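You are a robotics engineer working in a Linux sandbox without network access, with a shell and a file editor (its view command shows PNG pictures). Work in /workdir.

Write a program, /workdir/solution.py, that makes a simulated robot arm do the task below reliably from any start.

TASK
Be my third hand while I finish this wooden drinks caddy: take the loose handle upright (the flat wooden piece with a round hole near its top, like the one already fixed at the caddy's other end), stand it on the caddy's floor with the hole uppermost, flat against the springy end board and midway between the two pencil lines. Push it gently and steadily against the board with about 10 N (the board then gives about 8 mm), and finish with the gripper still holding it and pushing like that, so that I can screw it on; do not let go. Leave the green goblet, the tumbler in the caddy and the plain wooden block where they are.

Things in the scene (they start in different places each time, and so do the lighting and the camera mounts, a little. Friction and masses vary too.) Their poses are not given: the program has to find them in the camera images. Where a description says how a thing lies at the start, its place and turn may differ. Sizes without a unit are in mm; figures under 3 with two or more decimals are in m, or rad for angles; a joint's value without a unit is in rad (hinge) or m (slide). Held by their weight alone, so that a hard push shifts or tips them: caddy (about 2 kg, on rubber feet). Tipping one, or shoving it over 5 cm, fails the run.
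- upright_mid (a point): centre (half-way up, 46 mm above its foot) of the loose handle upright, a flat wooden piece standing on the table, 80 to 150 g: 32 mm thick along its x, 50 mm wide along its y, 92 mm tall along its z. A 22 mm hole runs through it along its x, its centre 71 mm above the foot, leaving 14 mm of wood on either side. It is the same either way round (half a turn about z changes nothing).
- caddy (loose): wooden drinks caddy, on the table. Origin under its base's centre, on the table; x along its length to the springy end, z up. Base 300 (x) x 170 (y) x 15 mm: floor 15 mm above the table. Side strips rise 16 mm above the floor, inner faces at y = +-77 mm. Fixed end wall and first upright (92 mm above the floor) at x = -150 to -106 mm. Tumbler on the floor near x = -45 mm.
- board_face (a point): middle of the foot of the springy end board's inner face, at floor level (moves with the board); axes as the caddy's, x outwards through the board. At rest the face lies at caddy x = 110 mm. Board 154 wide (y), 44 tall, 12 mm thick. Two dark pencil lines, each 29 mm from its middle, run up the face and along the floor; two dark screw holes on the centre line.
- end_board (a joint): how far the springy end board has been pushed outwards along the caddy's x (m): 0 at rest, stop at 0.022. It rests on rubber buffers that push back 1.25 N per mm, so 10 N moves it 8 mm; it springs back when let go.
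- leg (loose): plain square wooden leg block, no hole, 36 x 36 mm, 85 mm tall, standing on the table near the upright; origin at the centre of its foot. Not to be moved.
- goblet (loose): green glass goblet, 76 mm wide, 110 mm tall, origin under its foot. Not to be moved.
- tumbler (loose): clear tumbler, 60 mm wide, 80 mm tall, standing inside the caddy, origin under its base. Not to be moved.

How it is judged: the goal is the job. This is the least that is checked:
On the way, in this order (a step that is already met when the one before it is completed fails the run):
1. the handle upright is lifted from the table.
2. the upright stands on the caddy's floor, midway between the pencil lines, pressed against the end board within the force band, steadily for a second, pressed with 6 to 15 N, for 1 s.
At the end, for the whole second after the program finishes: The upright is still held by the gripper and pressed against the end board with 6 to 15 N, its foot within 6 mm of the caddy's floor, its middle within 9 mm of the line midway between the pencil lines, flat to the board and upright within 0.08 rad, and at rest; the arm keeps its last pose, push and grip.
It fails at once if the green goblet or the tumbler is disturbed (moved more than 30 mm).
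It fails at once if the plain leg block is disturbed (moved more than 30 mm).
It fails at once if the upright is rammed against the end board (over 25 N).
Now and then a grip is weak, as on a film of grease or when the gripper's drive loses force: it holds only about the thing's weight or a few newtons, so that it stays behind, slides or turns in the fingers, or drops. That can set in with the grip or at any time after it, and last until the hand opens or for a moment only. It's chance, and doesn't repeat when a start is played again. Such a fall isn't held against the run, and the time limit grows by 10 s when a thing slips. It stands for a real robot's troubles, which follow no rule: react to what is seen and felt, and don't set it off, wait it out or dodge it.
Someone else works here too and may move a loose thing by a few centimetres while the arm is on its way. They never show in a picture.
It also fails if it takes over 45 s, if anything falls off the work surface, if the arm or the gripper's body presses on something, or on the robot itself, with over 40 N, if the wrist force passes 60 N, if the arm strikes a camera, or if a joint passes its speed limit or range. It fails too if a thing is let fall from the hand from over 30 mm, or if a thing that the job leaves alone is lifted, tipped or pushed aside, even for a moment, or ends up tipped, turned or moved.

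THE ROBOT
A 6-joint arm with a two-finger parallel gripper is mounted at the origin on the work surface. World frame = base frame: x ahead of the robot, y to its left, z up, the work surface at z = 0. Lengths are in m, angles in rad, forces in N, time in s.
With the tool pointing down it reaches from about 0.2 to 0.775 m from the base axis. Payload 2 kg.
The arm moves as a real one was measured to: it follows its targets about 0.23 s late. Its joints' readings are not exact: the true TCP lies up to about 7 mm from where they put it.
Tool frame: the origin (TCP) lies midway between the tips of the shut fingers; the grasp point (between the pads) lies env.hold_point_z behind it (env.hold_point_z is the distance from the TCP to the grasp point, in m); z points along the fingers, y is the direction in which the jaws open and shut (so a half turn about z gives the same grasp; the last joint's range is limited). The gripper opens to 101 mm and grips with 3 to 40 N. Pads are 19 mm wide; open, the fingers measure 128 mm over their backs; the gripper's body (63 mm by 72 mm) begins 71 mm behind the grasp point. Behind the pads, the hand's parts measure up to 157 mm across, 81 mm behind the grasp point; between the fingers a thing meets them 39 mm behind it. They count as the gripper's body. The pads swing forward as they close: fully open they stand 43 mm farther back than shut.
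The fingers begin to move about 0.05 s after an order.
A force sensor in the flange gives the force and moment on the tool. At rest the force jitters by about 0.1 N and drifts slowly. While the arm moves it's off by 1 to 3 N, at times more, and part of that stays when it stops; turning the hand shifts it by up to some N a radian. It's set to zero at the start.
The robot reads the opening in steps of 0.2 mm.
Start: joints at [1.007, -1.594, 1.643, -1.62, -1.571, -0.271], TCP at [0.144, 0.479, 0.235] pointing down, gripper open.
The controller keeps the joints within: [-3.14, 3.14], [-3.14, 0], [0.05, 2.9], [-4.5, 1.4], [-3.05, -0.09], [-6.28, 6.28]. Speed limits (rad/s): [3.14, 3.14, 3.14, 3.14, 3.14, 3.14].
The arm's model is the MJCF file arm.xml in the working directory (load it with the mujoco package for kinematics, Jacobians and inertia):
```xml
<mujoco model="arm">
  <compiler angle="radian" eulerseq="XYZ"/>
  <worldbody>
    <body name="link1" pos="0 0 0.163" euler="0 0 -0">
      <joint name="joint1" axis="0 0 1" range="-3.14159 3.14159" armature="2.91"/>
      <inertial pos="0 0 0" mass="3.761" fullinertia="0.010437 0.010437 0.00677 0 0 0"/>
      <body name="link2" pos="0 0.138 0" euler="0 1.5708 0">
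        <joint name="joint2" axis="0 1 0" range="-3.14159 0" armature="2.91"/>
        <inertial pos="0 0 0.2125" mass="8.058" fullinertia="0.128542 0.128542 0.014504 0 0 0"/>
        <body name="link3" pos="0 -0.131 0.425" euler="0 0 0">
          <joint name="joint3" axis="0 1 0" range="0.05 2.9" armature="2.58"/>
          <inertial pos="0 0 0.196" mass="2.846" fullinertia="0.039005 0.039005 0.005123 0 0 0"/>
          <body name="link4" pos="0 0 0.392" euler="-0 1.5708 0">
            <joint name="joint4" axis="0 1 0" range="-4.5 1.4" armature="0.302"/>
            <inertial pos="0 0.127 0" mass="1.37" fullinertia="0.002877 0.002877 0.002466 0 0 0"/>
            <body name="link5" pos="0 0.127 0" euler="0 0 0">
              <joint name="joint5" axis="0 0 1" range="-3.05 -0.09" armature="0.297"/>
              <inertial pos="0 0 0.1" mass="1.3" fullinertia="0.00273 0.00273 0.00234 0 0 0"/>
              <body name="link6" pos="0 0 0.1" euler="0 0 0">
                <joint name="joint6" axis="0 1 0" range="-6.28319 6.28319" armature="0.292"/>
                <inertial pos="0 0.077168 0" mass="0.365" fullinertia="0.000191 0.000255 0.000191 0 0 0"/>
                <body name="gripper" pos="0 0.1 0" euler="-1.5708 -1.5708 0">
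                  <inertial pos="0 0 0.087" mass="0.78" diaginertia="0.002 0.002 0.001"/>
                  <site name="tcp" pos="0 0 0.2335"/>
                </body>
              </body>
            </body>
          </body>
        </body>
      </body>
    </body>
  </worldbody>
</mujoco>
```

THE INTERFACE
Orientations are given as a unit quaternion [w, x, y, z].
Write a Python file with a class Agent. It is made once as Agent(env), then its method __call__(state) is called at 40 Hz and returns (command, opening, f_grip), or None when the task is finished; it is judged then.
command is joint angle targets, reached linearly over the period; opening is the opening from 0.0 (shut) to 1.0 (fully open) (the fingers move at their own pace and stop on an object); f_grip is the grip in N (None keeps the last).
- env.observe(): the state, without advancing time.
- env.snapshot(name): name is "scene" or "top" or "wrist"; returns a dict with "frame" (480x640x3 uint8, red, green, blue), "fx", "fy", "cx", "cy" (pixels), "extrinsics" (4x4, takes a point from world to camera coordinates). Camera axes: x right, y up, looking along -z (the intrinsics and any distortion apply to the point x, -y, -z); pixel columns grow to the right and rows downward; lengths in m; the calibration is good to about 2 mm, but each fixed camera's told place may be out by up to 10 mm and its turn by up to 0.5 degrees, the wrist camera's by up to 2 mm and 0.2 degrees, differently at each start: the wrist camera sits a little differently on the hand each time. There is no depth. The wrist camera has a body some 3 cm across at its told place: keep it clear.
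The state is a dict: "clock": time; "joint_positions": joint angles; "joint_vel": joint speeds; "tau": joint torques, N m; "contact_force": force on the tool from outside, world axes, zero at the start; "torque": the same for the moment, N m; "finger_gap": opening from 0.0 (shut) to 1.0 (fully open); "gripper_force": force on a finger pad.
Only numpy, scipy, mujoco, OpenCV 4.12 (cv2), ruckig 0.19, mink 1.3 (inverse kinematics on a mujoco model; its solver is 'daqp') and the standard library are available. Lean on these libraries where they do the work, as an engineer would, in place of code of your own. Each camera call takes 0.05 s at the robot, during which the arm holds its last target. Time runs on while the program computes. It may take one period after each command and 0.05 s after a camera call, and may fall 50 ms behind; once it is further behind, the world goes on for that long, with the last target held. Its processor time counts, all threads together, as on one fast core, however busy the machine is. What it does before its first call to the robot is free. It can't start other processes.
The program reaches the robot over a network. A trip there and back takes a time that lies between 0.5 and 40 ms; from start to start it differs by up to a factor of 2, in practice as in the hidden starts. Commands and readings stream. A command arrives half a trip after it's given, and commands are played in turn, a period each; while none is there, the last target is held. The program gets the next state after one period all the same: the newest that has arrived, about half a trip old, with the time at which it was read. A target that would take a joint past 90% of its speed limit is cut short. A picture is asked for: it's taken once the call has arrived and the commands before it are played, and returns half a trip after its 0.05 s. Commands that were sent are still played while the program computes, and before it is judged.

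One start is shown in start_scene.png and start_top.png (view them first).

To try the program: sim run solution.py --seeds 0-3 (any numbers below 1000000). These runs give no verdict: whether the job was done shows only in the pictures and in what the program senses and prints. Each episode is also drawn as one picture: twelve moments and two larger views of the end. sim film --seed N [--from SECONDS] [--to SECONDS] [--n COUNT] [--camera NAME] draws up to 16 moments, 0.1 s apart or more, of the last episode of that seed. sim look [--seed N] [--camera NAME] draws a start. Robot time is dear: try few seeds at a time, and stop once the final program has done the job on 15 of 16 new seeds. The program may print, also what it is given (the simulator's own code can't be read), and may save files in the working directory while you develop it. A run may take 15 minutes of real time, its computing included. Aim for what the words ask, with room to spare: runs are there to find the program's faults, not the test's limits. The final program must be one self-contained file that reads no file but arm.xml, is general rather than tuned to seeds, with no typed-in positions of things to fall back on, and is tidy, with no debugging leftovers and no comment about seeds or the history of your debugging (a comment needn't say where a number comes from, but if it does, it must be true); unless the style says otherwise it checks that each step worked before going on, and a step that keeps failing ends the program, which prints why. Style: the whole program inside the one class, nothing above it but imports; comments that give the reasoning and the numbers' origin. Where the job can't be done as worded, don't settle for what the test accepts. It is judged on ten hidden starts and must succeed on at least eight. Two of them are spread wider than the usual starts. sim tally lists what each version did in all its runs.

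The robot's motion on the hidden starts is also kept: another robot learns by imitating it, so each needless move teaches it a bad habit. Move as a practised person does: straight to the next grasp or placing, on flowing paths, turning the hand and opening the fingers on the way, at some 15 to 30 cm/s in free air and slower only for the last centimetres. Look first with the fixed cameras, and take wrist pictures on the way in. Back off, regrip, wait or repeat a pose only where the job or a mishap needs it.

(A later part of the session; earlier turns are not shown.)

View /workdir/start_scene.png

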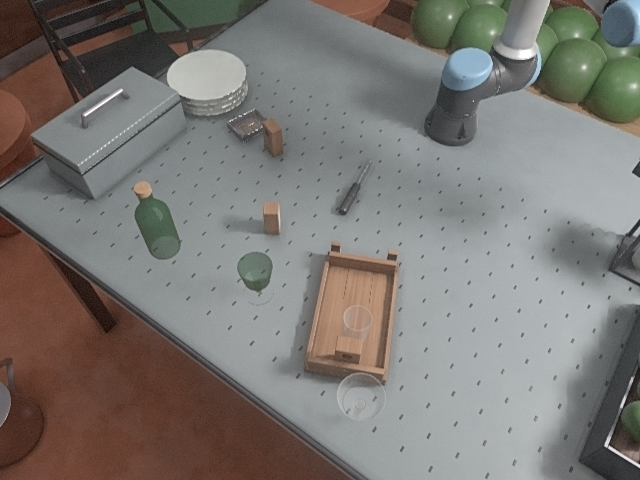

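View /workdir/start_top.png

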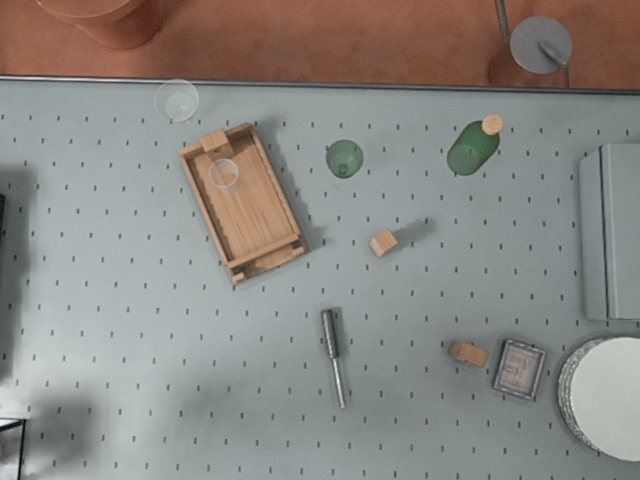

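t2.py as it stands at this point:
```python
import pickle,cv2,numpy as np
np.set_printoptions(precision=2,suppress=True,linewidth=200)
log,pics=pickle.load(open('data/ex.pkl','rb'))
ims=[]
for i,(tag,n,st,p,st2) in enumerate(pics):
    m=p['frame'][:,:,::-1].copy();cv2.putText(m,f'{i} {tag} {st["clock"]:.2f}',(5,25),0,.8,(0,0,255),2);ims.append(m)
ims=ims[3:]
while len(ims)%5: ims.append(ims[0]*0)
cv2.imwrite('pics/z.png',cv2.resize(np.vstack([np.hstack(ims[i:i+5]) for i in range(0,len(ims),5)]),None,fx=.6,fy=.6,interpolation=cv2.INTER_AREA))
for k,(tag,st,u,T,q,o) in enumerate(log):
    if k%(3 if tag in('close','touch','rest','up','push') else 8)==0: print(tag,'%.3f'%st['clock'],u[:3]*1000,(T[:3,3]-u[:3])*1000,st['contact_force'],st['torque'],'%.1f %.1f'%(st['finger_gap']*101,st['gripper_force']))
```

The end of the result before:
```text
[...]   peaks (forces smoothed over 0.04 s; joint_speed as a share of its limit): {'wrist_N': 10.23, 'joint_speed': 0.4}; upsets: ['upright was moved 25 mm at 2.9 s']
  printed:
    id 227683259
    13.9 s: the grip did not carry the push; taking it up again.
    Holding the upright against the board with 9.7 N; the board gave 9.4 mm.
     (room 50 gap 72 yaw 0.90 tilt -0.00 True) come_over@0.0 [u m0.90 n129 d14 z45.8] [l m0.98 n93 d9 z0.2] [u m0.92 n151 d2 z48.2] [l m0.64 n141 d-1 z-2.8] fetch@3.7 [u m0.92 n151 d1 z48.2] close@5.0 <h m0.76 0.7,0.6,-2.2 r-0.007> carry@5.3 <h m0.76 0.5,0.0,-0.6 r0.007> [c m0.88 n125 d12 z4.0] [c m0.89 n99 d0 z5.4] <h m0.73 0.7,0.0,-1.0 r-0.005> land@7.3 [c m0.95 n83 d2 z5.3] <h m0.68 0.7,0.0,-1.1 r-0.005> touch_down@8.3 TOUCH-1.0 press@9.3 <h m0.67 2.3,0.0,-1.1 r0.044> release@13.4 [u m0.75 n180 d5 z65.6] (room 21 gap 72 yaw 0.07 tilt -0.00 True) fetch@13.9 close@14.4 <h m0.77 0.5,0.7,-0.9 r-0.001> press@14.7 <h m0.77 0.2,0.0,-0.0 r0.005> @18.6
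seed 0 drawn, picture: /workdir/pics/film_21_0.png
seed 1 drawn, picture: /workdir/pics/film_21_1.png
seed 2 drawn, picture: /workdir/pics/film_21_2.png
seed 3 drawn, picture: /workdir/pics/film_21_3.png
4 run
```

```bash
cd /workdir; cat > lg.py <<'E'
import pickle,sys,numpy as np,cv2
np.set_printoptions(precision=2,suppress=True,linewidth=200)
def load(i):
    f=open(f'data/run_{i}.pkl','rb');R=[]
    while 1:
        try:R.append(pickle.load(f))
        except Exception:break
    return [r[1:] for r in R if r[0]=='st'],[r[1:] for r in R if r[0]=='pic']
if __name__=='__main__':
    S,P=load(sys.argv[1]);t0,t1,n=float(sys.argv[2]),float(sys.argv[3]),int(sys.argv[4])
    for ph,st,H,c,o,g in [s for s in S if t0<=s[1]['clock']<=t1][::n]:
        print(ph[-14:],'%.2f'%st['clock'],H[:3,3]*1000,np.array([c[0],c[1],c[4]])*1000-H[:3,3]*1000,st['contact_force'],st['torque'],'%.1f %.1f'%(st['finger_gap']*101,st['gripper_force']))
    ims=[]
    for n,ph,st,p,po,h in P[3:]:
        m=p['frame'][:,:,::-1].copy();cv2.putText(m,f'{len(ims)+3} {ph[-12:]} {st["clock"]:.2f}',(5,25),0,.8,(0,0,255),2);ims.append(m)
    while len(ims)%4: ims.append(ims[0]*0)
    cv2.imwrite('pics/z.png',cv2.resize(np.vstack([np.hstack(ims[i:i+4]) for i in range(0,len(ims),4)]),None,fx=.7,fy=.7,interpolation=cv2.INTER_AREA))
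E
python lg.py 227709156 8.9 11.9 3; echo;  python lg.py 227683259 8.9 18.6 4
```

View /workdir/pics/z.png

```text
land 8.92 [515.78 128.03 150.67] [  0.52  -2.8  -35.02] [-2.62 -1.3  -1.03] [-0.03 -0.02 -0.02] 49.9 15.3
land 8.99 [516.12 126.81 141.75] [  0.18  -1.57 -37.35] [-3.69 -1.31  0.4 ] [-0.05 -0.02 -0.03] 49.9 15.3
land 9.07 [516.37 126.08 131.82] [ -0.06  -0.85 -38.67] [-2.49 -1.37 -1.04] [-0.03 -0.03 -0.04] 49.9 15.3
land 9.14 [516.52 125.69 121.26] [ -0.22  -0.45 -38.61] [-2.17 -2.68 -1.42] [-0.01 -0.03 -0.03] 49.9 15.3
own/touch_down 9.29 [516.57 125.34  99.61] [ -0.39  -0.06 -24.31] [-2.3  -1.33 -1.44] [-0.02 -0.04 -0.03] 49.9 15.3
own/touch_down 9.37 [516.35 125.29  91.03] [ -1.15   0.33 -19.52] [-2.89 -0.49 -1.32] [-0.01 -0.01 -0.04] 49.9 15.3
own/touch_down 9.44 [516.3  125.28  84.62] [ -1.48   0.46 -13.73] [-1.73 -1.4  -0.83] [-0.01 -0.04 -0.03] 49.9 15.3
own/touch_down 9.52 [515.9  125.41  79.28] [-1.08  0.33 -8.41] [-2.86 -1.92 -1.66] [-0.01 -0.02 -0.02] 49.9 15.3
own/touch_down 9.59 [515.4  125.52  75.54] [-0.58  0.22 -5.08] [-2.68 -1.2  -1.32] [-0.02 -0.01 -0.03] 49.9 15.3
own/touch_down 9.67 [515.15 125.61  73.38] [-0.33  0.13 -3.37] [-2.21 -0.66 -0.77] [-0.02 -0.01 -0.03] 49.9 15.3
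own/touch_down 9.74 [514.94 125.67  72.  ] [-0.11  0.07 -2.45] [-1.99 -1.11 -1.27] [-0.01 -0.01 -0.03] 49.9 15.3
own/touch_down 9.82 [514.85 125.7   71.09] [-0.02  0.05 -1.99] [-3.   -0.99 -1.52] [-0.01 -0.02 -0.04] 49.9 15.3
own/touch_down 9.89 [514.79 125.73  70.41] [ 0.03  0.02 -1.76] [-2.7  -1.06 -1.72] [-0.   -0.02 -0.03] 49.9 15.3
own/touch_down 9.97 [514.76 125.74  69.84] [ 0.06  0.01 -1.64] [-2.76 -1.5  -1.2 ] [ 0.   -0.03 -0.02] 49.9 15.3
own/touch_down 10.04 [514.76 125.74  69.33] [ 0.07  0.01 -1.57] [-2.79 -0.85 -0.91] [-0.01 -0.02 -0.03] 49.9 15.3
own/touch_down 10.12 [514.74 125.74  68.84] [ 0.08  0.   -1.54] [-2.2  -1.46 -1.75] [ 0.   -0.02 -0.03] 49.9 15.3
own/touch_down 10.19 [514.74 125.75  68.38] [ 0.09 -0.   -1.52] [-2.55 -1.51 -1.49] [ 0.   -0.02 -0.03] 49.9 15.3
own/touch_down 10.27 [514.73 125.75  67.92] [ 0.09 -0.   -1.51] [-2.45 -1.57 -1.11] [ 0.01 -0.   -0.03] 49.9 15.3
own/touch_down 10.34 [514.87 125.73  67.62] [-0.04  0.01 -1.66] [-2.85 -1.27  1.44] [-0.07  0.08 -0.02] 49.9 15.3
own/touch_down 10.42 [514.9  125.72  67.21] [-0.07  0.03 -1.71] [-2.79 -1.4   1.52] [-0.08  0.03 -0.02] 49.9 15.3
own/touch_down 10.49 [514.92 125.72  66.79] [-0.1   0.03 -1.73] [-3.04 -1.8   0.96] [-0.09  0.01 -0.03] 49.9 15.3
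own/touch_down 10.57 [514.91 125.72  66.33] [-0.09  0.02 -1.72] [-2.73 -1.58  1.2 ] [-0.08  0.01 -0.03] 49.9 15.3
own/touch_down 10.64 [514.92 125.72  65.88] [-0.1   0.03 -1.73] [-2.41 -1.37  1.35] [-0.08  0.01 -0.02] 49.9 15.3
own/touch_down 10.72 [514.91 125.72  65.42] [-0.09  0.02 -1.72] [-1.95 -0.69  1.42] [-0.08  0.01 -0.02] 49.9 15.3
own/touch_down 10.79 [514.93 125.72  64.99] [-0.1   0.03 -1.73] [-2.42 -1.38  1.57] [-0.08  0.01 -0.02] 49.9 15.3
own/touch_down 10.87 [514.92 125.71  64.54] [-0.1   0.03 -1.73] [-2.65 -1.57  1.35] [-0.07  0.01 -0.02] 49.9 15.3
own/touch_down 10.94 [514.92 125.72  64.08] [-0.09  0.02 -1.73] [-2.45 -1.78  1.31] [-0.07  0.01 -0.02] 49.9 15.2
own/touch_down 11.02 [514.93 125.72  63.64] [-0.1   0.03 -1.73] [-2.54 -1.97  1.63] [-0.08  0.01 -0.02] 49.9 15.1
own/touch_down 11.09 [514.93 125.72  63.19] [-0.1   0.03 -1.73] [-2.35 -1.52  1.66] [-0.07  0.02 -0.01] 49.9 14.9
own/touch_down 11.17 [514.92 125.72  62.73] [-0.1   0.02 -1.72] [-2.51 -1.18  1.73] [-0.07  0.01 -0.02] 49.9 14.9
own/touch_down 11.24 [514.93 125.72  62.29] [-0.1   0.03 -1.39] [-2.67 -1.41  2.09] [-0.07  0.01 -0.02] 49.9 14.9
land/release 11.32 [514.92 125.71  61.85] [-0.1   0.03 -0.95] [-2.66 -1.36  2.26] [-0.07  0.   -0.02] 49.9 14.9
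land/release 11.39 [514.92 125.72  61.49] [-0.1   0.02 -0.59] [-2.94 -1.58  1.98] [-0.06  0.   -0.02] 49.9 14.9
land/release 11.47 [514.82 125.74  61.17] [ 0.    0.   -0.28] [-2.9  -1.53  0.6 ] [-0.01 -0.01 -0.03] 58.1 0.0
land/release 11.54 [514.83 125.75  61.04] [-0.   -0.   -0.15] [-2.71 -1.57  0.6 ] [-0.   -0.02 -0.02] 65.2 0.0
land/release 11.62 [514.82 125.75  60.96] [ 0.   -0.   -0.07] [-2.66 -1.24  0.21] [-0.01 -0.02 -0.03] 65.4 0.0
land/release 11.69 [514.82 125.74  60.93] [ 0.   -0.   -0.03] [-2.76 -1.7   0.47] [-0.01 -0.02 -0.03] 65.4 0.0
land/release 11.77 [514.82 125.75  60.91] [ 0.   -0.   -0.02] [-2.75 -1.34  0.42] [-0.01 -0.02 -0.02] 65.4 0.0

own/touch_down 8.90 [497.67  44.97  69.43] [-0.04 -0.01 -1.9 ] [ 0.14 -1.83 -2.12] [-0.04  0.01 -0.02] 49.5 35.0
own/touch_down 9.00 [497.6   44.97  68.63] [ 0.03 -0.01 -1.7 ] [ 0.92 -1.97 -2.03] [-0.04  0.   -0.01] 49.5 35.0
own/touch_down 9.10 [497.55  44.97  67.93] [ 0.08 -0.01 -1.61] [ 0.58 -1.54 -1.86] [-0.04  0.   -0.01] 49.5 35.0
own/touch_down 9.20 [497.54  44.97  67.31] [ 0.09 -0.02 -1.58] [-0.04 -1.99 -2.04] [-0.04  0.01 -0.01] 49.5 35.0
own/touch_down 9.30 [497.54  44.98  66.7 ] [ 0.09 -0.02 -1.57] [-0.55 -1.71 -0.37] [-0.04  0.08 -0.01] 49.5 34.8
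press 9.40 [497.72  44.97  66.33] [-0.09 -0.01 -0.65] [-1.12 -1.58  2.52] [ 0.07  0.27 -0.03] 49.5 34.3
press 9.50 [497.73  44.97  65.82] [-0.1  -0.02  1.43] [-0.73 -1.77  2.86] [ 0.05  0.24 -0.03] 49.5 34.4
press 9.60 [497.62  44.98  65.87] [ 0.01 -0.02  1.41] [-0.18 -2.06 -1.42] [-0.05 -0.01 -0.02] 49.5 34.0
press 9.70 [497.54  44.97  66.38] [-0.76 -0.08  0.9 ] [-0.31 -2.06 -1.57] [-0.05  0.   -0.02] 49.5 34.0
press 9.80 [497.5   44.96  66.81] [-2.71 -0.19  0.48] [ 0.25 -2.01 -1.67] [-0.04 -0.01 -0.01] 49.5 34.0
press 9.90 [496.93  44.93  67.02] [-4.13 -0.29  0.27] [ 0.27 -2.18 -1.48] [-0.04 -0.01 -0.02] 49.5 34.0
press 10.00 [495.65  44.84  67.11] [-4.85 -0.32  0.18] [ 0.45 -1.91 -1.86] [-0.04 -0.01 -0.02] 49.5 34.8
press 10.10 [493.99  44.74  67.15] [-5.18 -0.35  0.13] [ 0.99 -1.46 -2.26] [-0.04  0.   -0.01] 49.5 34.8
press 10.20 [492.14  44.62  67.18] [-5.32 -0.36  0.11] [ 0.29 -2.29 -1.87] [-0.05 -0.   -0.01] 49.5 34.8
press 10.30 [490.2   44.5   67.17] [-5.38 -0.37  0.11] [ 0.2  -2.65 -1.85] [-0.05 -0.   -0.02] 49.5 34.8
press 10.40 [488.24  44.37  67.19] [-5.41 -0.38  0.09] [ 0.23 -1.57 -2.82] [-0.04  0.   -0.01] 49.5 34.8
press 10.50 [486.24  44.25  67.18] [-5.4  -0.39  0.11] [-0.31 -1.96 -1.2 ] [-0.04  0.   -0.01] 49.5 34.8
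press 10.60 [484.36  44.11  67.24] [-5.52 -0.38  0.04] [ 1.22 -1.63 -1.96] [-0.02 -0.28 -0.01] 49.5 34.8
press 10.70 [482.42  43.98  67.27] [-5.58 -0.4   0.02] [ 2.15 -2.27 -2.58] [-0.03 -0.44 -0.02] 49.4 40.9
press 10.80 [480.62  43.84  67.35] [-5.76 -0.4  -0.06] [ 3.87 -1.68 -2.72] [ 0.03 -1.18 -0.01] 49.4 40.9
press 10.90 [478.89  43.71  67.46] [-4.82 -0.36 -0.18] [ 5.76 -1.75 -3.25] [ 0.1  -1.87 -0.01] 49.4 40.9
press 11.00 [477.22  43.58  67.57] [-3.32 -0.26 -0.28] [ 8.28 -1.45 -3.84] [ 0.16 -2.49 -0.02] 49.4 41.0
press 11.10 [476.11  43.49  67.66] [-2.28 -0.17 -0.37] [ 9.37 -1.25 -4.29] [ 0.24 -2.91 -0.02] 49.4 41.0
press 11.20 [475.48  43.44  67.69] [-1.68 -0.12 -0.57] [ 9.96 -0.82 -4.47] [ 0.28 -3.14 -0.02] 49.4 41.0
press 11.30 [475.18  43.41  67.7 ] [-1.4  -0.09 -1.21] [10.   -1.28 -5.1 ] [ 0.3  -3.26 -0.02] 49.4 41.0
press 11.40 [475.12  43.39  67.62] [-1.34 -0.08 -1.13] [10.12 -0.64 -2.09] [ 0.41 -3.21 -0.03] 49.4 40.9
press 11.50 [475.22  43.4   67.54] [-1.47 -0.08 -1.06] [ 9.63 -0.12  0.47] [ 0.52 -3.12 -0.03] 49.4 41.2
press 11.60 [475.22  43.37  67.43] [-1.52 -0.05 -0.95] [ 9.6  -0.82  0.41] [ 0.44 -3.14 -0.02] 49.4 41.2
press 11.70 [475.2   43.36  67.36] [-1.55 -0.06 -0.88] [ 9.71 -0.76  0.67] [ 0.42 -3.16 -0.02] 49.4 41.3
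press 11.80 [475.16  43.35  67.33] [-1.56 -0.04 -0.84] [ 9.56 -0.47  0.92] [ 0.42 -3.16 -0.02] 49.4 41.2
press 11.90 [475.13  43.34  67.33] [-1.57 -0.04 -0.84] [ 9.68 -0.69  0.74] [ 0.42 -3.17 -0.03] 49.4 41.2
press 12.00 [475.1   43.33  67.33] [-1.58 -0.04 -0.85] [10.06 -0.39  0.97] [ 0.42 -3.19 -0.02] 49.4 41.2
press 12.10 [475.07  43.34  67.33] [-1.58 -0.04 -0.84] [ 9.69 -0.65  1.06] [ 0.43 -3.2  -0.03] 49.4 41.2
press 12.20 [475.02  43.33  67.33] [-1.56 -0.04 -0.84] [ 9.66 -0.51  0.71] [ 0.43 -3.22 -0.02] 49.4 41.2
press 12.30 [474.99  43.34  67.32] [-1.52 -0.04 -0.84] [ 9.93 -0.49  0.77] [ 0.42 -3.24 -0.03] 49.4 41.2
press 12.40 [474.96  43.33  67.33] [-1.5  -0.03 -0.84] [10.07 -0.64  0.96] [ 0.43 -3.24 -0.03] 49.4 41.2
press 12.50 [474.96  43.32  67.34] [-1.49 -0.03 -0.85] [ 9.97 -0.55  0.95] [ 0.43 -3.24 -0.03] 49.4 41.2
press 12.60 [474.96  43.33  67.34] [-1.49 -0.03 -0.85] [10.01 -0.5   0.99] [ 0.43 -3.25 -0.03] 49.4 41.2
press 12.78 [474.96  43.32  67.34] [-1.37 -0.02 -0.72] [10.   -0.62  0.63] [ 0.43 -3.24 -0.02] 49.4 41.2
press 12.88 [474.94  43.33  67.33] [ 1.49  0.17 -0.54] [10.07 -0.48  0.41] [ 0.43 -3.24 -0.03] 49.4 41.2
press 12.98 [475.16  43.41  67.37] [ 6.22  0.43 -0.59] [ 9.8  -0.46 -0.67] [ 0.44 -3.11 -0.03] 49.4 41.3
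press 13.08 [476.7   43.52  67.36] [ 9.39  0.64 -0.58] [ 7.13 -0.48 -0.01] [ 0.41 -2.44 -0.02] 49.4 41.3
press 13.18 [479.6   43.7   67.18] [ 8.05  0.57 -0.4 ] [ 3.92 -1.43 -0.84] [ 0.14 -1.32 -0.01] 49.4 41.4
press 13.28 [482.82  43.92  66.88] [ 4.84  0.35 -0.09] [ 0.33 -2.73 -1.88] [-0.04 -0.16 -0.01] 49.4 41.3
press 13.38 [485.22  44.09  66.76] [2.43 0.19 0.02] [ 0.57 -2.34 -0.88] [-0.08  0.11 -0.03] 49.4 41.2
press/release 13.48 [486.55  44.17  66.75] [1.1  0.1  0.03] [ 0.03 -2.06 -0.33] [-0.08  0.15 -0.02] 49.4 41.2
press/release 13.58 [487.19  44.24  66.77] [0.46 0.03 0.02] [-0.01 -1.71 -1.22] [-0.04  0.   -0.01] 56.7 0.0
press/release 13.68 [487.47  44.25  66.78] [0.19 0.02 0.  ] [ 0.44 -1.72 -0.69] [-0.04  0.   -0.01] 65.4 0.0
press/release 13.78 [487.58  44.27  66.78] [0.08 0.   0.01] [ 0.01 -1.94 -0.76] [-0.04  0.01 -0.01] 65.4 0.0
press/release 13.88 [487.61  44.27  66.78] [0.04 0.01 0.  ] [ 0.14 -1.51 -0.81] [-0.04  0.   -0.02] 65.4 0.0
fetch 14.07 [487.64  44.27  66.78] [0.43 0.02 0.54] [ 0.14 -1.47 -0.74] [-0.04  0.   -0.01] 65.4 0.0
fetch 14.17 [487.66  44.27  66.8 ] [2.88 0.11 1.83] [ 0.01 -1.49 -0.62] [-0.04  0.   -0.01] 71.6 0.0
fetch 14.27 [488.09  44.3   67.21] [3.27 0.11 1.42] [-0.53 -1.61 -1.14] [-0.04  0.03 -0.02] 71.9 0.0
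fetch 14.37 [489.38  44.33  67.91] [1.98 0.07 0.73] [ 0.43 -2.18 -0.87] [-0.05 -0.   -0.02] 72.1 0.0
fetch/close 14.55 [490.89  44.38  68.47] [0.47 0.03 0.16] [-0.48 -1.92 -1.33] [-0.04 -0.   -0.02] 63.8 0.0
fetch/close 14.65 [491.14  44.41  68.55] [ 0.22 -0.    0.08] [-1.09 -1.52  0.39] [ 0.36  0.1  -0.01] 51.1 1.0
press 14.83 [491.42  44.38  68.8 ] [-0.05  0.03 -0.01] [-1.83 -1.24  2.12] [-0.04  0.35 -0.03] 49.5 38.9
press 14.93 [491.42  44.38  68.8 ] [-0.06  0.03  0.33] [-1.56 -1.29  2.1 ] [-0.05  0.38 -0.02] 49.5 38.9
press 15.03 [491.39  44.37  68.86] [-0.02  0.03  0.28] [-0.82 -1.75 -1.27] [-0.12  0.06 -0.01] 49.5 39.2
press 15.13 [491.3   44.41  68.89] [-0.06 -0.02  0.24] [-0.65 -1.63 -2.43] [-0.04  0.02 -0.02] 49.5 39.6
press 15.23 [491.27  44.42  68.96] [-1.75 -0.1   0.18] [-0.61 -2.01 -2.57] [-0.05  0.01 -0.01] 49.5 39.6
press 15.33 [491.05  44.37  69.  ] [-3.53 -0.12  0.13] [-0.15 -1.81 -2.49] [-0.05 -0.01 -0.02] 49.5 39.7
press 15.43 [490.08  44.35  69.  ] [-4.55 -0.18  0.13] [ 0.32 -2.45 -2.35] [-0.05 -0.01 -0.01] 49.5 39.7
press 15.53 [488.59  44.3   69.03] [-5.06 -0.22  0.1 ] [ 0.69 -2.54 -2.54] [-0.05 -0.01 -0.02] 49.5 39.7
press 15.63 [486.8   44.23  69.02] [-5.27 -0.26  0.11] [ 1.18 -1.68 -1.33] [-0.04 -0.01 -0.01] 49.5 39.7
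press 15.73 [485.07  44.14  69.11] [-5.53 -0.28  0.03] [ 3.73 -2.23 -2.47] [-0.03 -0.72  0.02] 49.5 39.8
press 15.83 [483.36  44.05  69.23] [-5.71 -0.3  -0.09] [ 5.02 -2.36 -2.9 ] [ 0.01 -1.39  0.01] 49.5 39.9
press 15.93 [481.63  43.95  69.34] [-4.35 -0.25 -0.2 ] [ 6.58 -2.1  -2.91] [ 0.04 -2.09  0.  ] 49.5 40.1
press 16.03 [480.09  43.84  69.44] [-2.96 -0.16 -0.31] [ 7.8  -2.04 -4.73] [ 0.09 -2.66 -0.01] 49.5 40.3
press 16.13 [479.14  43.79  69.5 ] [-2.06 -0.11 -0.37] [ 9.12 -1.96 -5.07] [ 0.14 -3.02 -0.03] 49.5 40.4
press 16.23 [478.61  43.74  69.53] [-1.59 -0.07 -1.07] [10.01 -1.74 -4.44] [ 0.16 -3.23 -0.03] 49.4 40.5
press 16.33 [478.3   43.72  69.48] [-1.33 -0.05 -1.15] [ 8.85 -1.52 -2.8 ] [ 0.18 -2.86 -0.03] 49.4 40.4
press 16.43 [478.31  43.71  69.38] [-1.46 -0.05 -1.05] [ 8.32 -1.01  0.91] [ 0.32 -2.79 -0.05] 49.5 40.7
press 16.53 [478.26  43.68  69.23] [-1.55 -0.03 -0.89] [ 8.58 -1.24  0.5 ] [ 0.27 -2.82 -0.04] 49.5 40.7
press 16.63 [478.17  43.66  69.13] [-1.59 -0.02 -0.79] [ 8.55 -1.18  0.59] [ 0.26 -2.85 -0.04] 49.5 40.7
press 16.73 [478.06  43.64  69.08] [-1.6  -0.01 -0.74] [ 8.59 -1.32  0.3 ] [ 0.25 -2.88 -0.05] 49.5 40.7
press 16.83 [477.98  43.64  69.08] [-1.63 -0.01 -0.74] [ 8.68 -1.18  0.5 ] [ 0.27 -2.92 -0.04] 49.5 40.7
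press 16.93 [477.87  43.64  69.08] [-1.63 -0.02 -0.75] [ 8.75 -0.91  0.68] [ 0.28 -2.95 -0.05] 49.5 40.7
press 17.03 [477.76  43.62  69.08] [-1.61 -0.01 -0.74] [ 8.99 -0.83  0.7 ] [ 0.28 -3.01 -0.05] 49.5 40.7
press 17.13 [477.67  43.62  69.09] [-1.6  -0.01 -0.75] [ 9.03 -0.85  0.5 ] [ 0.28 -3.05 -0.04] 49.5 40.7
press 17.23 [477.58  43.61  69.09] [-1.59 -0.01 -0.75] [ 9.79 -0.88  0.73] [ 0.29 -3.09 -0.04] 49.5 40.7
press 17.33 [477.49  43.61  69.09] [-1.56 -0.01 -0.75] [ 9.56 -0.8   0.41] [ 0.29 -3.13 -0.04] 49.5 40.7
press 17.43 [477.43  43.6   69.09] [-1.54 -0.01 -0.76] [ 9.43 -0.71  0.67] [ 0.29 -3.15 -0.04] 49.5 40.7
press 17.53 [477.36  43.6   69.09] [-1.53 -0.01 -0.75] [ 9.62 -0.79  0.4 ] [ 0.29 -3.18 -0.04] 49.5 40.7
press 17.63 [477.31  43.6   69.09] [-1.52 -0.01 -0.76] [10.01 -0.9   0.44] [ 0.29 -3.2  -0.04] 49.5 40.7
press 17.73 [477.27  43.58  69.09] [-1.51  0.   -0.76] [ 9.84 -0.52  0.28] [ 0.29 -3.22 -0.04] 49.5 40.7
press 17.83 [477.21  43.58  69.09] [-1.49  0.   -0.76] [ 9.92 -0.59  0.51] [ 0.3  -3.25 -0.03] 49.5 40.7
press 17.93 [477.18  43.59  69.1 ] [-1.46 -0.   -0.76] [10.22 -0.56  0.27] [ 0.3  -3.26 -0.04] 49.5 40.8
press 18.03 [477.16  43.58  69.1 ] [-1.44  0.   -0.77] [10.09 -0.64  0.48] [ 0.3  -3.27 -0.04] 49.5 40.8
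press 18.13 [477.14  43.58  69.1 ] [-1.42  0.   -0.76] [10.22 -0.78  0.3 ] [ 0.29 -3.27 -0.04] 49.5 40.8
press 18.23 [477.13  43.58  69.1 ] [-1.41  0.   -0.76] [10.14 -0.6   0.33] [ 0.3  -3.28 -0.04] 49.5 40.8
press 18.33 [477.12  43.59  69.1 ] [-1.4  -0.   -0.76] [10.31 -0.47  0.47] [ 0.29 -3.28 -0.05] 49.5 40.8
press 18.43 [477.12  43.57  69.1 ] [-1.4   0.01 -0.76] [10.41 -0.61  0.48] [ 0.3  -3.28 -0.05] 49.5 40.8
press 18.53 [477.12  43.58  69.1 ] [-1.4   0.   -0.76] [10.37 -0.58  0.39] [ 0.29 -3.28 -0.04] 49.5 40.8
```

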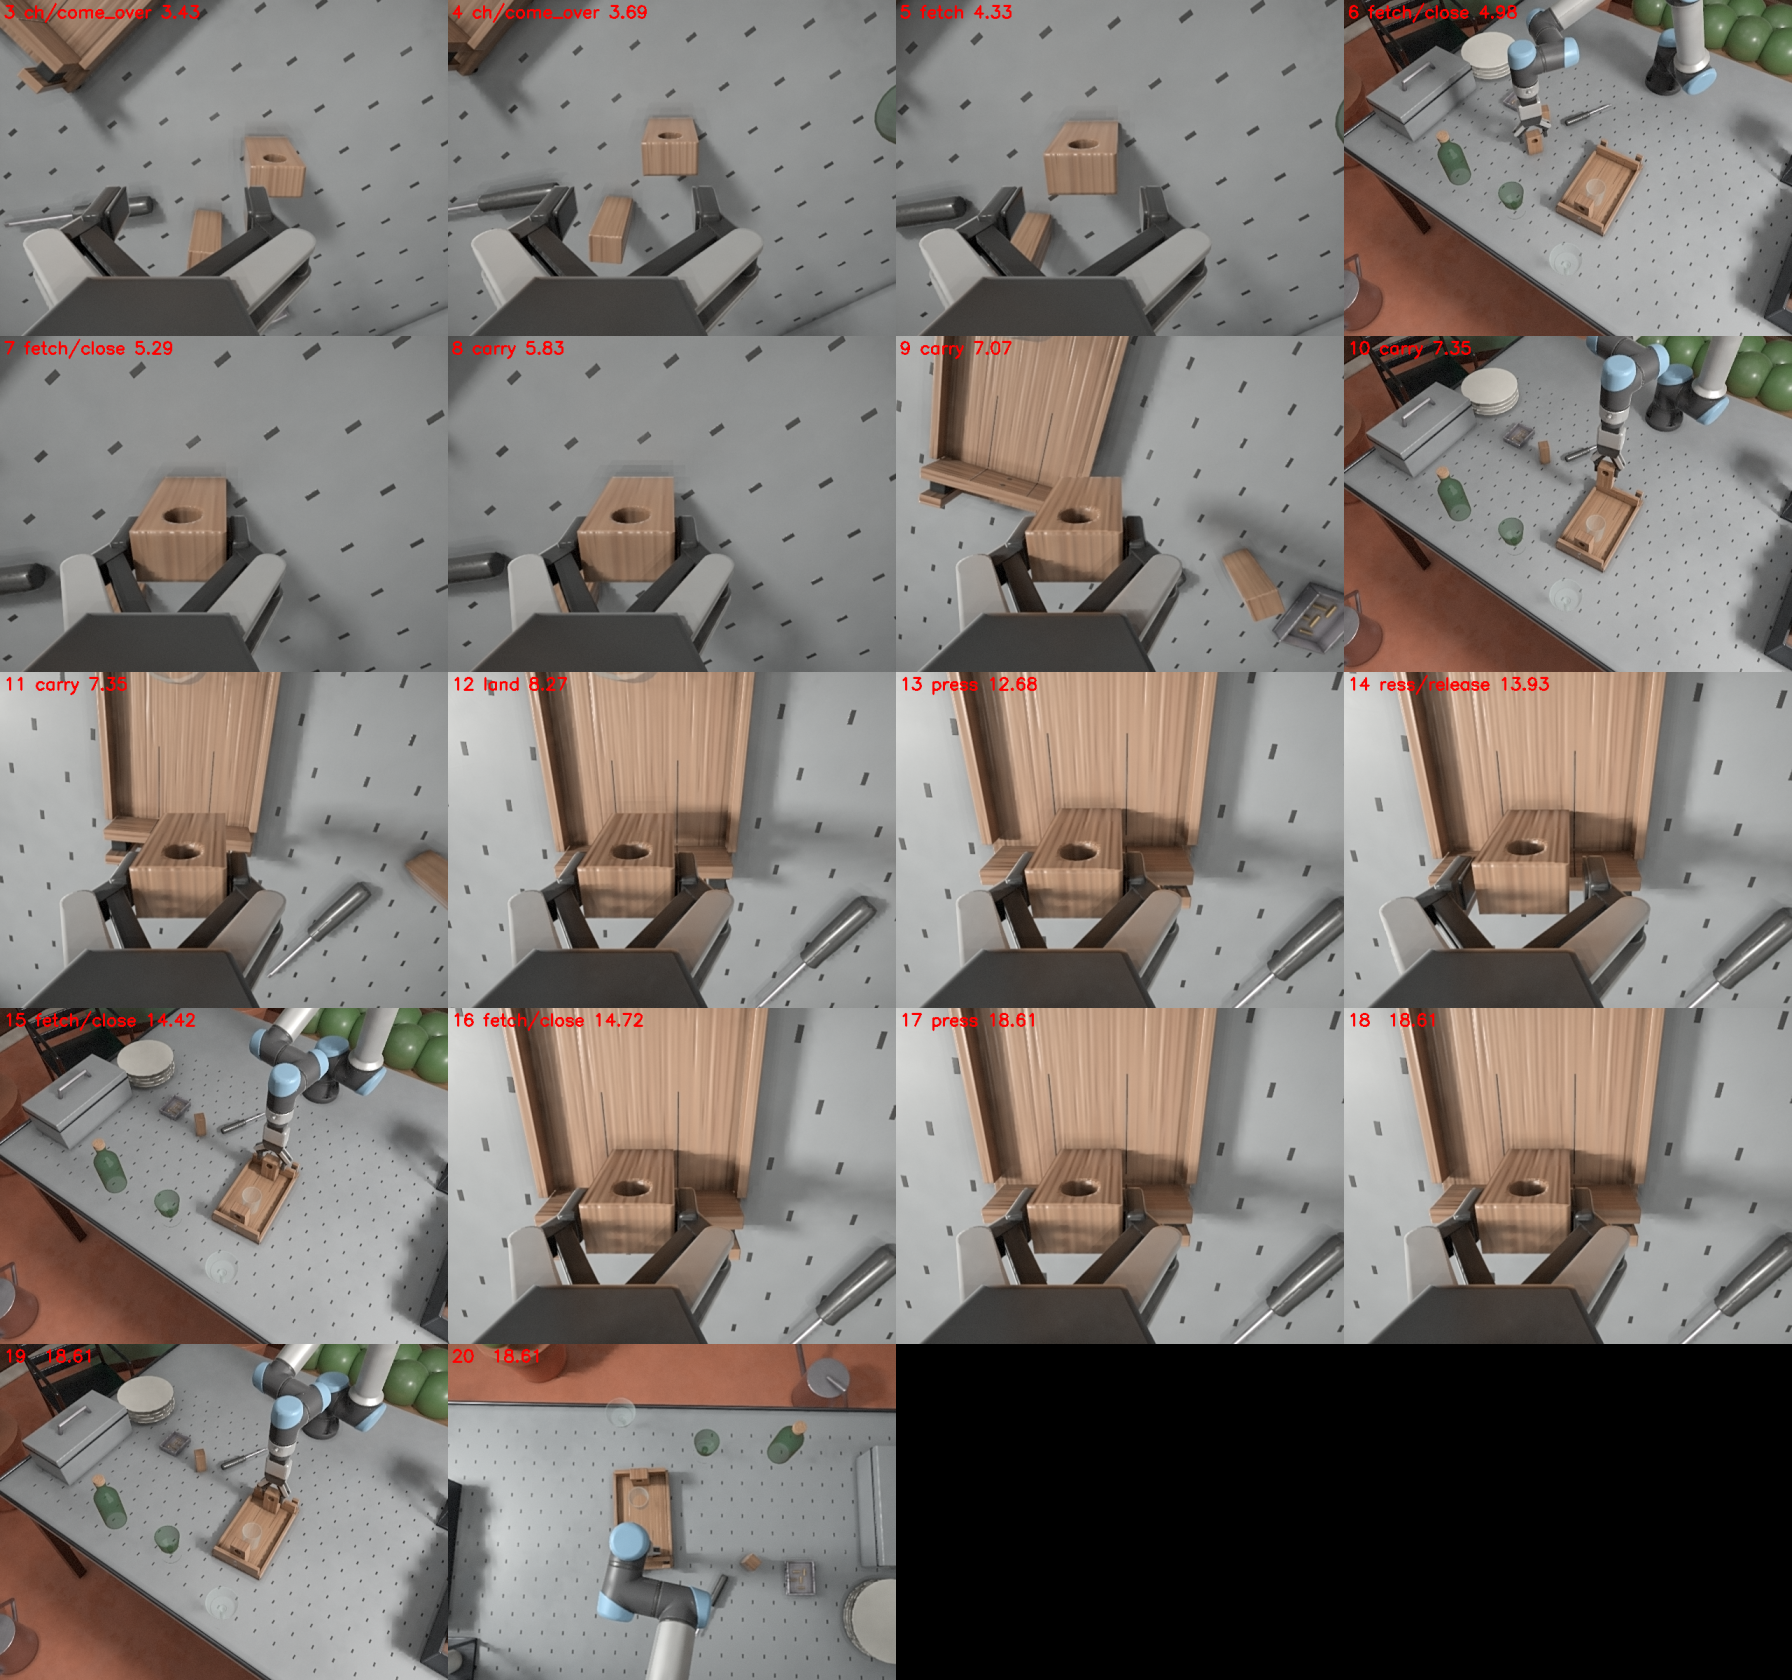

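```bash
cd /workdir; cat > gf.py <<'E'
from lg import *
for i in sys.argv[1:]:
    S,P=load(i);last=-9;o=[]
    for ph,st,H,c,op,g in S:
        if abs(st['gripper_force']-last)>.6: last=st['gripper_force'];o.append('%s %.2f: %.1f(%.1f)'%(ph[-5:],st['clock'],last,st['finger_gap']*101))
    print(i,'; '.join(o))
E
python gf.py 227694855 227696058 227709156 227683259; python lg.py 227709156 5.2 6.3 1;python lg.py 227694855 9.7 13.1 3; python lg.py 227696058 11 13.1 3
```

```text
227694855 _over 0.00: 0.0(100.9); close 5.05: 1.2(51.4); close 5.08: 39.9(49.5); close 5.10: 41.6(49.4); carry 6.67: 41.0(49.4); press 9.96: 41.6(49.4); press 10.06: 42.4(49.5); press 10.23: 41.6(49.4); press 10.31: 41.0(49.4)
227696058 _over 0.00: 0.0(100.9); close 5.47: 42.0(49.4); press 10.35: 42.6(49.4); press 10.60: 41.9(49.4)
227709156 _over 0.00: 0.0(100.9); close 5.44: 1.7(50.0); close 5.47: 42.4(49.4); close 5.49: 43.0(49.4); carry 5.65: 39.8(49.5); carry 5.67: 21.2(49.7); carry 5.70: 17.5(49.9); carry 5.72: 16.1(49.9); carry 5.83: 15.5(49.9); lease 11.42: 0.0(51.9); close 12.64: 40.0(49.5); press 14.84: 40.6(49.5)
227683259 _over 0.00: 0.0(100.9); close 5.24: 42.3(49.4); carry 5.50: 38.2(49.5); carry 5.53: 36.3(49.5); carry 5.58: 35.6(49.5); carry 5.97: 35.0(49.5); press 9.32: 34.2(49.5); press 10.70: 40.9(49.4); lease 13.53: 0.0(50.8); close 14.65: 1.0(51.1); close 14.68: 39.2(49.5); press 15.78: 39.8(49.5); press 16.18: 40.5(49.4)
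fetch/close 5.21 [ 671.94 -283.87   54.79] [ 0.03  0.02 -1.59] [-3.44 -1.04  0.36] [-0.02 -0.02 -0.02] 72.1 0.0
fetch/close 5.32 [ 671.96 -283.87   53.83] [ 0.01  0.02 -0.63] [-2.97 -0.48 -0.27] [-0.02 -0.03 -0.03] 65.9 0.0
fetch/close 5.34 [ 671.96 -283.86   53.7 ] [ 0.01  0.   -0.5 ] [-3.42 -0.75  0.22] [-0.03 -0.03 -0.03] 62.7 0.0
fetch/close 5.37 [ 671.96 -283.86   53.6 ] [ 0.01  0.01 -0.4 ] [-3.57 -0.41  0.12] [-0.04 -0.02 -0.03] 59.5 0.0
fetch/close 5.39 [ 671.97 -283.86   53.53] [-0.    0.   -0.33] [-3.6  -0.58  0.2 ] [-0.03 -0.03 -0.04] 56.4 0.0
fetch/close 5.42 [ 671.96 -283.87   53.46] [ 0.01  0.01 -0.26] [-3.82 -0.36  0.51] [-0.03 -0.03 -0.03] 53.1 0.0
fetch/close 5.44 [ 672.02 -283.82   53.44] [-0.06 -0.03 -0.24] [-3.7   0.98  2.75] [-0.05  0.23 -0.04] 50.0 1.7
fetch/close 5.47 [ 672.13 -283.98   53.73] [-0.16  0.12 -0.53] [-3.09 -1.17  0.85] [-0.09 -0.09 -0.03] 49.4 42.4
fetch/close 5.49 [ 672.14 -283.98   53.67] [-0.17  0.12 -0.47] [-2.85 -0.87  2.62] [-0.06 -0.06 -0.03] 49.4 43.0
carry 5.52 [ 672.15 -283.97   53.66] [-0.18  0.12 -0.44] [-3.46 -0.71  3.79] [-0.01  0.05 -0.03] 49.4 43.0
carry 5.62 [ 672.15 -283.99   53.65] [-0.18  0.13 -0.28] [-3.54 -0.69  3.89] [ 0.02  0.1  -0.03] 49.4 43.0
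carry 5.65 [ 672.15 -284.     53.64] [-0.18  0.14  0.15] [-3.57 -0.83  1.79] [-0.13  0.01 -0.02] 49.5 39.8
carry 5.67 [ 672.11 -283.96   53.55] [-0.14  0.1   1.04] [-3.26 -1.1   1.67] [-0.11 -0.04 -0.02] 49.7 21.2
carry 5.70 [ 672.09 -283.96   53.5 ] [-0.12  0.1   2.33] [-3.01 -0.96  2.22] [-0.09 -0.04 -0.03] 49.9 17.5
carry 5.72 [ 672.09 -283.95   53.48] [-0.12  0.1   4.03] [-2.95 -0.98  2.03] [-0.09 -0.05 -0.02] 49.9 16.1
carry 5.75 [ 672.08 -283.97   53.47] [-0.11  0.11  6.15] [-3.   -1.36  1.63] [-0.1  -0.09 -0.02] 49.9 15.7
carry 5.78 [ 672.06 -283.92   53.49] [-0.09  0.07  8.69] [-2.93 -1.31  0.68] [-0.11 -0.09 -0.02] 49.9 15.6
carry 5.80 [ 671.97 -283.86   53.53] [ 0.    0.01 11.64] [-3.22 -1.05 -0.5 ] [-0.06 -0.01 -0.02] 49.9 15.5
carry 5.83 [ 671.91 -283.82   53.68] [ 0.06 -0.04 14.91] [-3.26 -1.   -0.73] [-0.02 -0.01 -0.02] 49.9 15.5
carry 5.85 [ 671.84 -283.78   54.01] [ 0.13 -0.07 18.44] [-3.42 -1.2  -1.17] [-0.01 -0.01 -0.03] 49.9 15.5
carry 5.88 [ 671.8  -283.76   54.57] [ 0.17 -0.09 22.19] [-3.17 -1.2  -1.2 ] [-0.02 -0.02 -0.03] 49.9 15.4
carry 5.90 [ 671.78 -283.74   55.41] [ 0.19 -0.11 26.  ] [-3.5  -0.45 -1.56] [-0.02 -0.03 -0.04] 49.9 15.3
carry 5.92 [ 671.76 -283.73   56.53] [ 0.21 -0.13 29.78] [-4.04 -1.2  -1.49] [-0.03 -0.02 -0.03] 49.9 15.3
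carry 5.95 [ 671.76 -283.73   57.99] [ 0.21 -0.13 33.31] [-3.17 -0.44 -2.62] [-0.01 -0.02 -0.03] 49.9 15.3
carry 5.97 [ 671.75 -283.72   59.77] [ 0.22 -0.13 36.52] [-3.54 -0.28 -2.28] [-0.02 -0.02 -0.03] 49.9 15.3
carry 6.00 [ 671.77 -283.72   61.9 ] [ 0.2  -0.13 39.39] [-3.11 -0.7  -2.39] [-0.02 -0.02 -0.03] 49.9 15.3
carry 6.03 [ 671.77 -283.73   64.4 ] [ 0.18 -0.11 41.9 ] [-2.75 -0.24 -1.84] [-0.02 -0.01 -0.03] 49.9 15.3
carry 6.13 [ 672.01 -283.88   78.82] [-0.17  0.15 32.47] [-3.24 -1.18 -1.41] [-0.01 -0.03 -0.02] 49.9 15.3
carry 6.16 [ 672.11 -283.96   82.33] [-0.56  0.52 33.96] [-2.91 -0.17 -0.65] [-0.03 -0.03 -0.03] 49.9 15.3
carry 6.18 [ 672.21 -284.01   85.53] [-1.24  1.15 35.77] [-3.3   0.28 -0.94] [-0.03 -0.04 -0.03] 49.9 15.3
carry 6.21 [ 672.23 -284.02   88.39] [-2.22  2.12 37.91] [-3.25 -0.65 -1.43] [-0.02 -0.04 -0.03] 49.9 15.3
carry 6.23 [ 672.17 -283.99   91.1 ] [-3.52  3.47 40.18] [-2.59 -0.95 -1.79] [-0.02 -0.03 -0.02] 49.9 15.3
carry 6.26 [ 672.09 -283.92   93.91] [-5.16  5.23 42.27] [-2.79 -2.16 -2.06] [-0.02 -0.03 -0.02] 49.9 15.3
carry 6.28 [ 671.98 -283.85   96.93] [-7.03  7.42 43.92] [-3.16 -1.28 -2.49] [-0.02 -0.04 -0.02] 49.9 15.3
own/touch_down 9.71 [428.24 231.46  69.88] [ 0.07  0.04 -1.7 ] [  5.39 -10.5   -1.7 ] [-0.37 -0.19 -0.1 ] 49.4 40.9
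own/touch_down 9.78 [428.22 231.47  69.39] [ 0.09  0.03 -1.65] [  5.43 -10.66  -1.51] [-0.37 -0.19 -0.1 ] 49.4 40.9
own/touch_down 9.86 [428.22 231.47  68.92] [ 0.09  0.02 -1.63] [  5.3  -10.27  -1.2 ] [-0.36 -0.2  -0.1 ] 49.4 40.9
press 9.93 [428.24 231.47  68.49] [ 0.07  0.02 -1.63] [  3.64 -10.98   4.21] [-0.54  0.3  -0.1 ] 49.4 41.5
press 10.01 [428.44 231.51  68.37] [-0.13 -0.02 -0.82] [  2.12 -11.73   9.78] [-0.68  0.79 -0.09] 49.5 42.0
press 10.08 [428.64 231.55  68.26] [-0.33 -0.06  0.68] [  0.85 -11.59  15.38] [-0.83  1.28 -0.08] 49.5 42.6
press 10.16 [428.75 231.58  68.26] [-0.44 -0.08  0.93] [  1.23 -11.43  15.07] [-0.78  1.23 -0.08] 49.5 42.6
press 10.23 [428.62 231.59  68.38] [-0.33 -0.08  0.81] [  4.35 -10.31   5.48] [-0.36  0.11 -0.09] 49.4 41.6
press 10.31 [428.49 231.56  68.54] [-0.99  0.33  0.65] [  5.99 -10.33  -0.12] [-0.31 -0.34 -0.1 ] 49.4 41.0
press 10.38 [428.27 231.5   68.67] [-2.13  1.    0.53] [  5.36 -10.07  -1.1 ] [-0.35 -0.2  -0.1 ] 49.4 40.9
press 10.46 [428.05 231.57  68.83] [-3.27  1.53  0.36] [ 5.81 -9.79 -1.31] [-0.34 -0.22 -0.1 ] 49.4 40.9
press 10.53 [427.49 231.82  68.94] [-4.06  1.88  0.26] [ 5.67 -9.89 -1.42] [-0.35 -0.2  -0.1 ] 49.4 40.9
press 10.61 [426.57 232.22  69.  ] [-4.49  2.09  0.2 ] [  5.93 -10.2   -1.4 ] [-0.35 -0.21 -0.1 ] 49.4 40.9
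press 10.68 [425.49 232.71  69.05] [-4.74  2.21  0.14] [  6.42 -10.02  -1.04] [-0.35 -0.22 -0.1 ] 49.4 40.9
press 10.76 [424.26 233.26  69.06] [-4.85  2.27  0.14] [  5.15 -10.24  -0.99] [-0.34 -0.19 -0.1 ] 49.4 40.9
press 10.83 [423.   233.84  69.07] [-4.92  2.31  0.12] [  5.53 -10.04  -1.28] [-0.35 -0.21 -0.1 ] 49.4 40.9
press 10.91 [421.68 234.44  69.08] [-4.94  2.34  0.12] [ 6.4  -9.86 -1.72] [-0.34 -0.19 -0.1 ] 49.4 40.9
press 10.98 [420.37 235.04  69.08] [-4.95  2.36  0.11] [  6.28 -10.01  -2.15] [-0.35 -0.21 -0.1 ] 49.4 40.9
press 11.06 [419.04 235.65  69.09] [-4.96  2.37  0.11] [  6.15 -10.15  -1.72] [-0.36 -0.2  -0.1 ] 49.4 40.9
press 11.13 [417.72 236.26  69.09] [-4.97  2.38  0.11] [  5.41 -10.57  -1.9 ] [-0.36 -0.18 -0.1 ] 49.4 40.9
press 11.21 [416.51 236.83  69.13] [-5.07  2.43  0.06] [  6.83 -10.19  -2.79] [-0.58 -0.73 -0.13] 49.4 40.9
press 11.28 [415.35 237.37  69.19] [-5.01  2.48 -0.  ] [  7.75 -11.25  -2.98] [-0.79 -1.18 -0.15] 49.4 40.9
press 11.36 [414.2  237.9   69.25] [-4.01  2.09 -0.06] [  8.89 -11.51  -3.27] [-0.98 -1.64 -0.19] 49.4 40.8
press 11.43 [413.1  238.42  69.32] [-3.01  1.6  -0.13] [ 10.87 -11.86  -3.96] [-1.19 -2.08 -0.21] 49.4 40.8
press 11.51 [412.24 238.84  69.36] [-2.22  1.22 -0.16] [ 11.59 -12.46  -4.25] [-1.38 -2.37 -0.23] 49.4 40.8
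press 11.58 [411.68 239.11  69.38] [-1.7   0.97 -0.19] [ 12.35 -12.69  -4.01] [-1.49 -2.57 -0.25] 49.4 40.7
press 11.66 [411.34 239.27  69.39] [-1.4   0.83 -0.62] [ 12.58 -13.05  -3.65] [-1.55 -2.68 -0.26] 49.4 40.7
press 11.73 [411.12 239.37  69.39] [-1.2   0.74 -0.99] [ 13.33 -13.25  -3.86] [-1.61 -2.76 -0.27] 49.4 40.7
press 11.81 [411.05 239.43  69.35] [-1.13  0.68 -0.96] [ 12.9  -13.74  -2.13] [-1.77 -2.68 -0.25] 49.4 40.7
press 11.88 [411.08 239.43  69.27] [-1.16  0.67 -0.87] [ 12.61 -14.52   0.12] [-1.94 -2.58 -0.25] 49.4 41.1
press 11.96 [411.09 239.48  69.14] [-1.17  0.62 -0.75] [ 13.31 -14.08   0.19] [-1.83 -2.62 -0.26] 49.4 41.1
press 12.03 [411.09 239.52  69.04] [-1.16  0.59 -0.65] [ 13.15 -14.3    0.12] [-1.8  -2.65 -0.26] 49.4 41.2
press 12.11 [411.09 239.53  68.98] [-1.16  0.57 -0.59] [ 13.22 -14.09   0.36] [-1.77 -2.67 -0.26] 49.4 41.2
press 12.18 [411.08 239.56  68.95] [-1.15  0.55 -0.56] [ 13.1  -13.88   0.29] [-1.77 -2.66 -0.26] 49.4 41.2
press 12.26 [411.07 239.55  68.93] [-1.15  0.55 -0.54] [ 13.24 -13.85   0.28] [-1.75 -2.67 -0.26] 49.4 41.2
press 12.33 [411.07 239.55  68.92] [-1.15  0.55 -0.53] [ 13.2  -13.78   0.68] [-1.76 -2.66 -0.26] 49.4 41.2
press 12.41 [411.09 239.56  68.93] [-1.16  0.55 -0.54] [ 12.79 -13.88   0.44] [-1.78 -2.65 -0.26] 49.4 41.2
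press 12.48 [411.09 239.56  68.93] [-1.17  0.55 -0.54] [ 13.08 -13.94   0.7 ] [-1.78 -2.65 -0.26] 49.4 41.2
press 12.56 [411.09 239.56  68.93] [-1.17  0.55 -0.54] [ 12.94 -13.96   0.56] [-1.78 -2.65 -0.25] 49.4 41.2
press 12.63 [411.09 239.55  68.93] [-1.17  0.56 -0.54] [ 12.93 -13.84   0.88] [-1.79 -2.65 -0.26] 49.4 41.2
press 12.71 [411.08 239.55  68.93] [-1.16  0.55 -0.53] [ 13.11 -13.86   0.64] [-1.79 -2.65 -0.26] 49.4 41.2
press 12.78 [411.07 239.55  68.92] [-1.15  0.55 -0.53] [ 12.96 -13.94   0.71] [-1.78 -2.65 -0.26] 49.4 41.2
press 12.86 [411.09 239.56  68.94] [-1.17  0.55 -0.54] [ 12.97 -13.94   0.44] [-1.77 -2.65 -0.25] 49.4 41.2
press 12.93 [411.08 239.55  68.92] [-1.16  0.55 -0.53] [ 12.83 -13.75   0.58] [-1.78 -2.65 -0.25] 49.4 41.2
press 13.01 [411.09 239.55  68.93] [-1.16  0.55 -0.53] [ 13.22 -14.04   0.68] [-1.78 -2.65 -0.26] 49.4 41.2
press 13.08 [411.08 239.55  68.92] [-1.16  0.55 -0.53] [ 13.03 -13.91   0.71] [-1.78 -2.66 -0.26] 49.4 41.2
press 11.00 [481.73 126.93  67.79] [-4.65 -1.92  0.14] [-3.5  -0.74 -1.27] [-0.01  0.02  0.  ] 49.4 41.6
press 11.07 [480.52 126.44  67.82] [-4.81 -2.    0.11] [-3.74 -0.16 -0.85] [-0.01  0.01  0.  ] 49.4 41.6
press 11.15 [479.23 125.92  67.82] [-4.88 -2.05  0.11] [-3.45 -0.73 -1.81] [-0.02  0.02 -0.01] 49.4 41.6
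press 11.22 [477.9  125.37  67.84] [-4.92 -2.07  0.09] [-4.1  -0.98 -1.2 ] [-0.02  0.01 -0.01] 49.4 41.6
press 11.30 [476.55 124.82  67.85] [-4.93 -2.09  0.08] [-3.86 -0.68 -1.53] [-0.02  0.02 -0.01] 49.4 41.6
press 11.38 [475.19 124.25  67.84] [-4.94 -2.1   0.09] [-2.91 -0.2  -1.02] [-0.02  0.02 -0.  ] 49.4 41.6
press 11.45 [473.84 123.69  67.85] [-4.95 -2.11  0.08] [-3.42 -0.92 -1.21] [-0.02  0.01  0.  ] 49.4 41.6
press 11.53 [472.6  123.17  67.9 ] [-5.07 -2.17  0.03] [-1.93 -0.3  -1.74] [ 0.21 -0.53 -0.03] 49.4 41.6
press 11.60 [471.42 122.65  67.99] [-5.21 -2.21 -0.06] [-1.28  1.04 -2.08] [ 0.43 -1.01 -0.05] 49.4 41.6
press 11.68 [470.22 122.14  68.06] [-4.84 -2.18 -0.13] [ 0.15  0.64 -2.66] [ 0.64 -1.48 -0.08] 49.4 41.6
press 11.75 [469.05 121.64  68.15] [-3.74 -1.72 -0.22] [ 1.58  2.11 -2.94] [ 0.85 -1.95 -0.1 ] 49.4 41.6
press 11.82 [468.   121.18  68.23] [-2.76 -1.29 -0.3 ] [ 2.12  2.17 -2.93] [ 1.08 -2.34 -0.13] 49.4 41.6
press 11.90 [467.27 120.84  68.29] [-2.04 -0.95 -0.36] [ 3.    2.77 -2.96] [ 1.25 -2.58 -0.16] 49.4 41.6
press 11.97 [466.78 120.63  68.3 ] [-1.67 -0.79 -0.39] [ 3.52  2.65 -3.05] [ 1.36 -2.69 -0.17] 49.4 41.6
press 12.05 [466.5  120.5   68.31] [-1.43 -0.68 -1.05] [ 3.85  2.81 -3.3 ] [ 1.41 -2.78 -0.19] 49.4 41.5
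press 12.12 [466.31 120.43  68.29] [-1.27 -0.62 -1.16] [ 4.29  2.97 -3.06] [ 1.46 -2.82 -0.2 ] 49.4 41.5
press 12.20 [466.29 120.4   68.23] [-1.28 -0.6  -1.11] [ 3.93  3.75 -0.29] [ 1.62 -2.72 -0.19] 49.4 41.6
press 12.28 [466.31 120.35  68.13] [-1.32 -0.57 -1.  ] [3.96 3.24 0.59] [ 1.51 -2.77 -0.19] 49.4 41.7
press 12.35 [466.29 120.29  68.01] [-1.33 -0.52 -0.88] [4.2  2.79 0.93] [ 1.44 -2.81 -0.19] 49.4 41.7
press 12.43 [466.26 120.25  67.92] [-1.33 -0.49 -0.79] [3.99 2.91 1.21] [ 1.41 -2.84 -0.19] 49.4 41.7
press 12.50 [466.23 120.23  67.87] [-1.33 -0.49 -0.74] [4.12 3.13 1.19] [ 1.4  -2.86 -0.19] 49.4 41.7
press 12.57 [466.21 120.21  67.86] [-1.34 -0.48 -0.73] [4.05 3.1  1.55] [ 1.4  -2.87 -0.19] 49.4 41.7
press 12.65 [466.19 120.2   67.84] [-1.31 -0.47 -0.71] [4.08 3.29 1.67] [ 1.39 -2.88 -0.19] 49.4 41.7
press 12.72 [466.18 120.19  67.84] [-1.3  -0.45 -0.71] [4.01 3.18 1.47] [ 1.41 -2.89 -0.18] 49.4 41.7
press 12.80 [466.16 120.18  67.85] [-1.28 -0.45 -0.72] [4.13 3.27 1.68] [ 1.41 -2.88 -0.19] 49.4 41.7
press 12.88 [466.15 120.17  67.84] [-1.27 -0.43 -0.71] [4.08 3.43 1.57] [ 1.42 -2.89 -0.18] 49.4 41.7
press 12.95 [466.13 120.17  67.84] [-1.26 -0.43 -0.71] [3.86 3.36 1.94] [ 1.42 -2.89 -0.19] 49.4 41.7
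press 13.03 [466.14 120.17  67.84] [-1.26 -0.44 -0.71] [3.91 3.33 1.69] [ 1.42 -2.89 -0.19] 49.4 41.7
press 13.10 [466.14 120.17  67.84] [-1.27 -0.44 -0.71] [4.16 3.04 1.61] [ 1.42 -2.89 -0.18] 49.4 41.7
```

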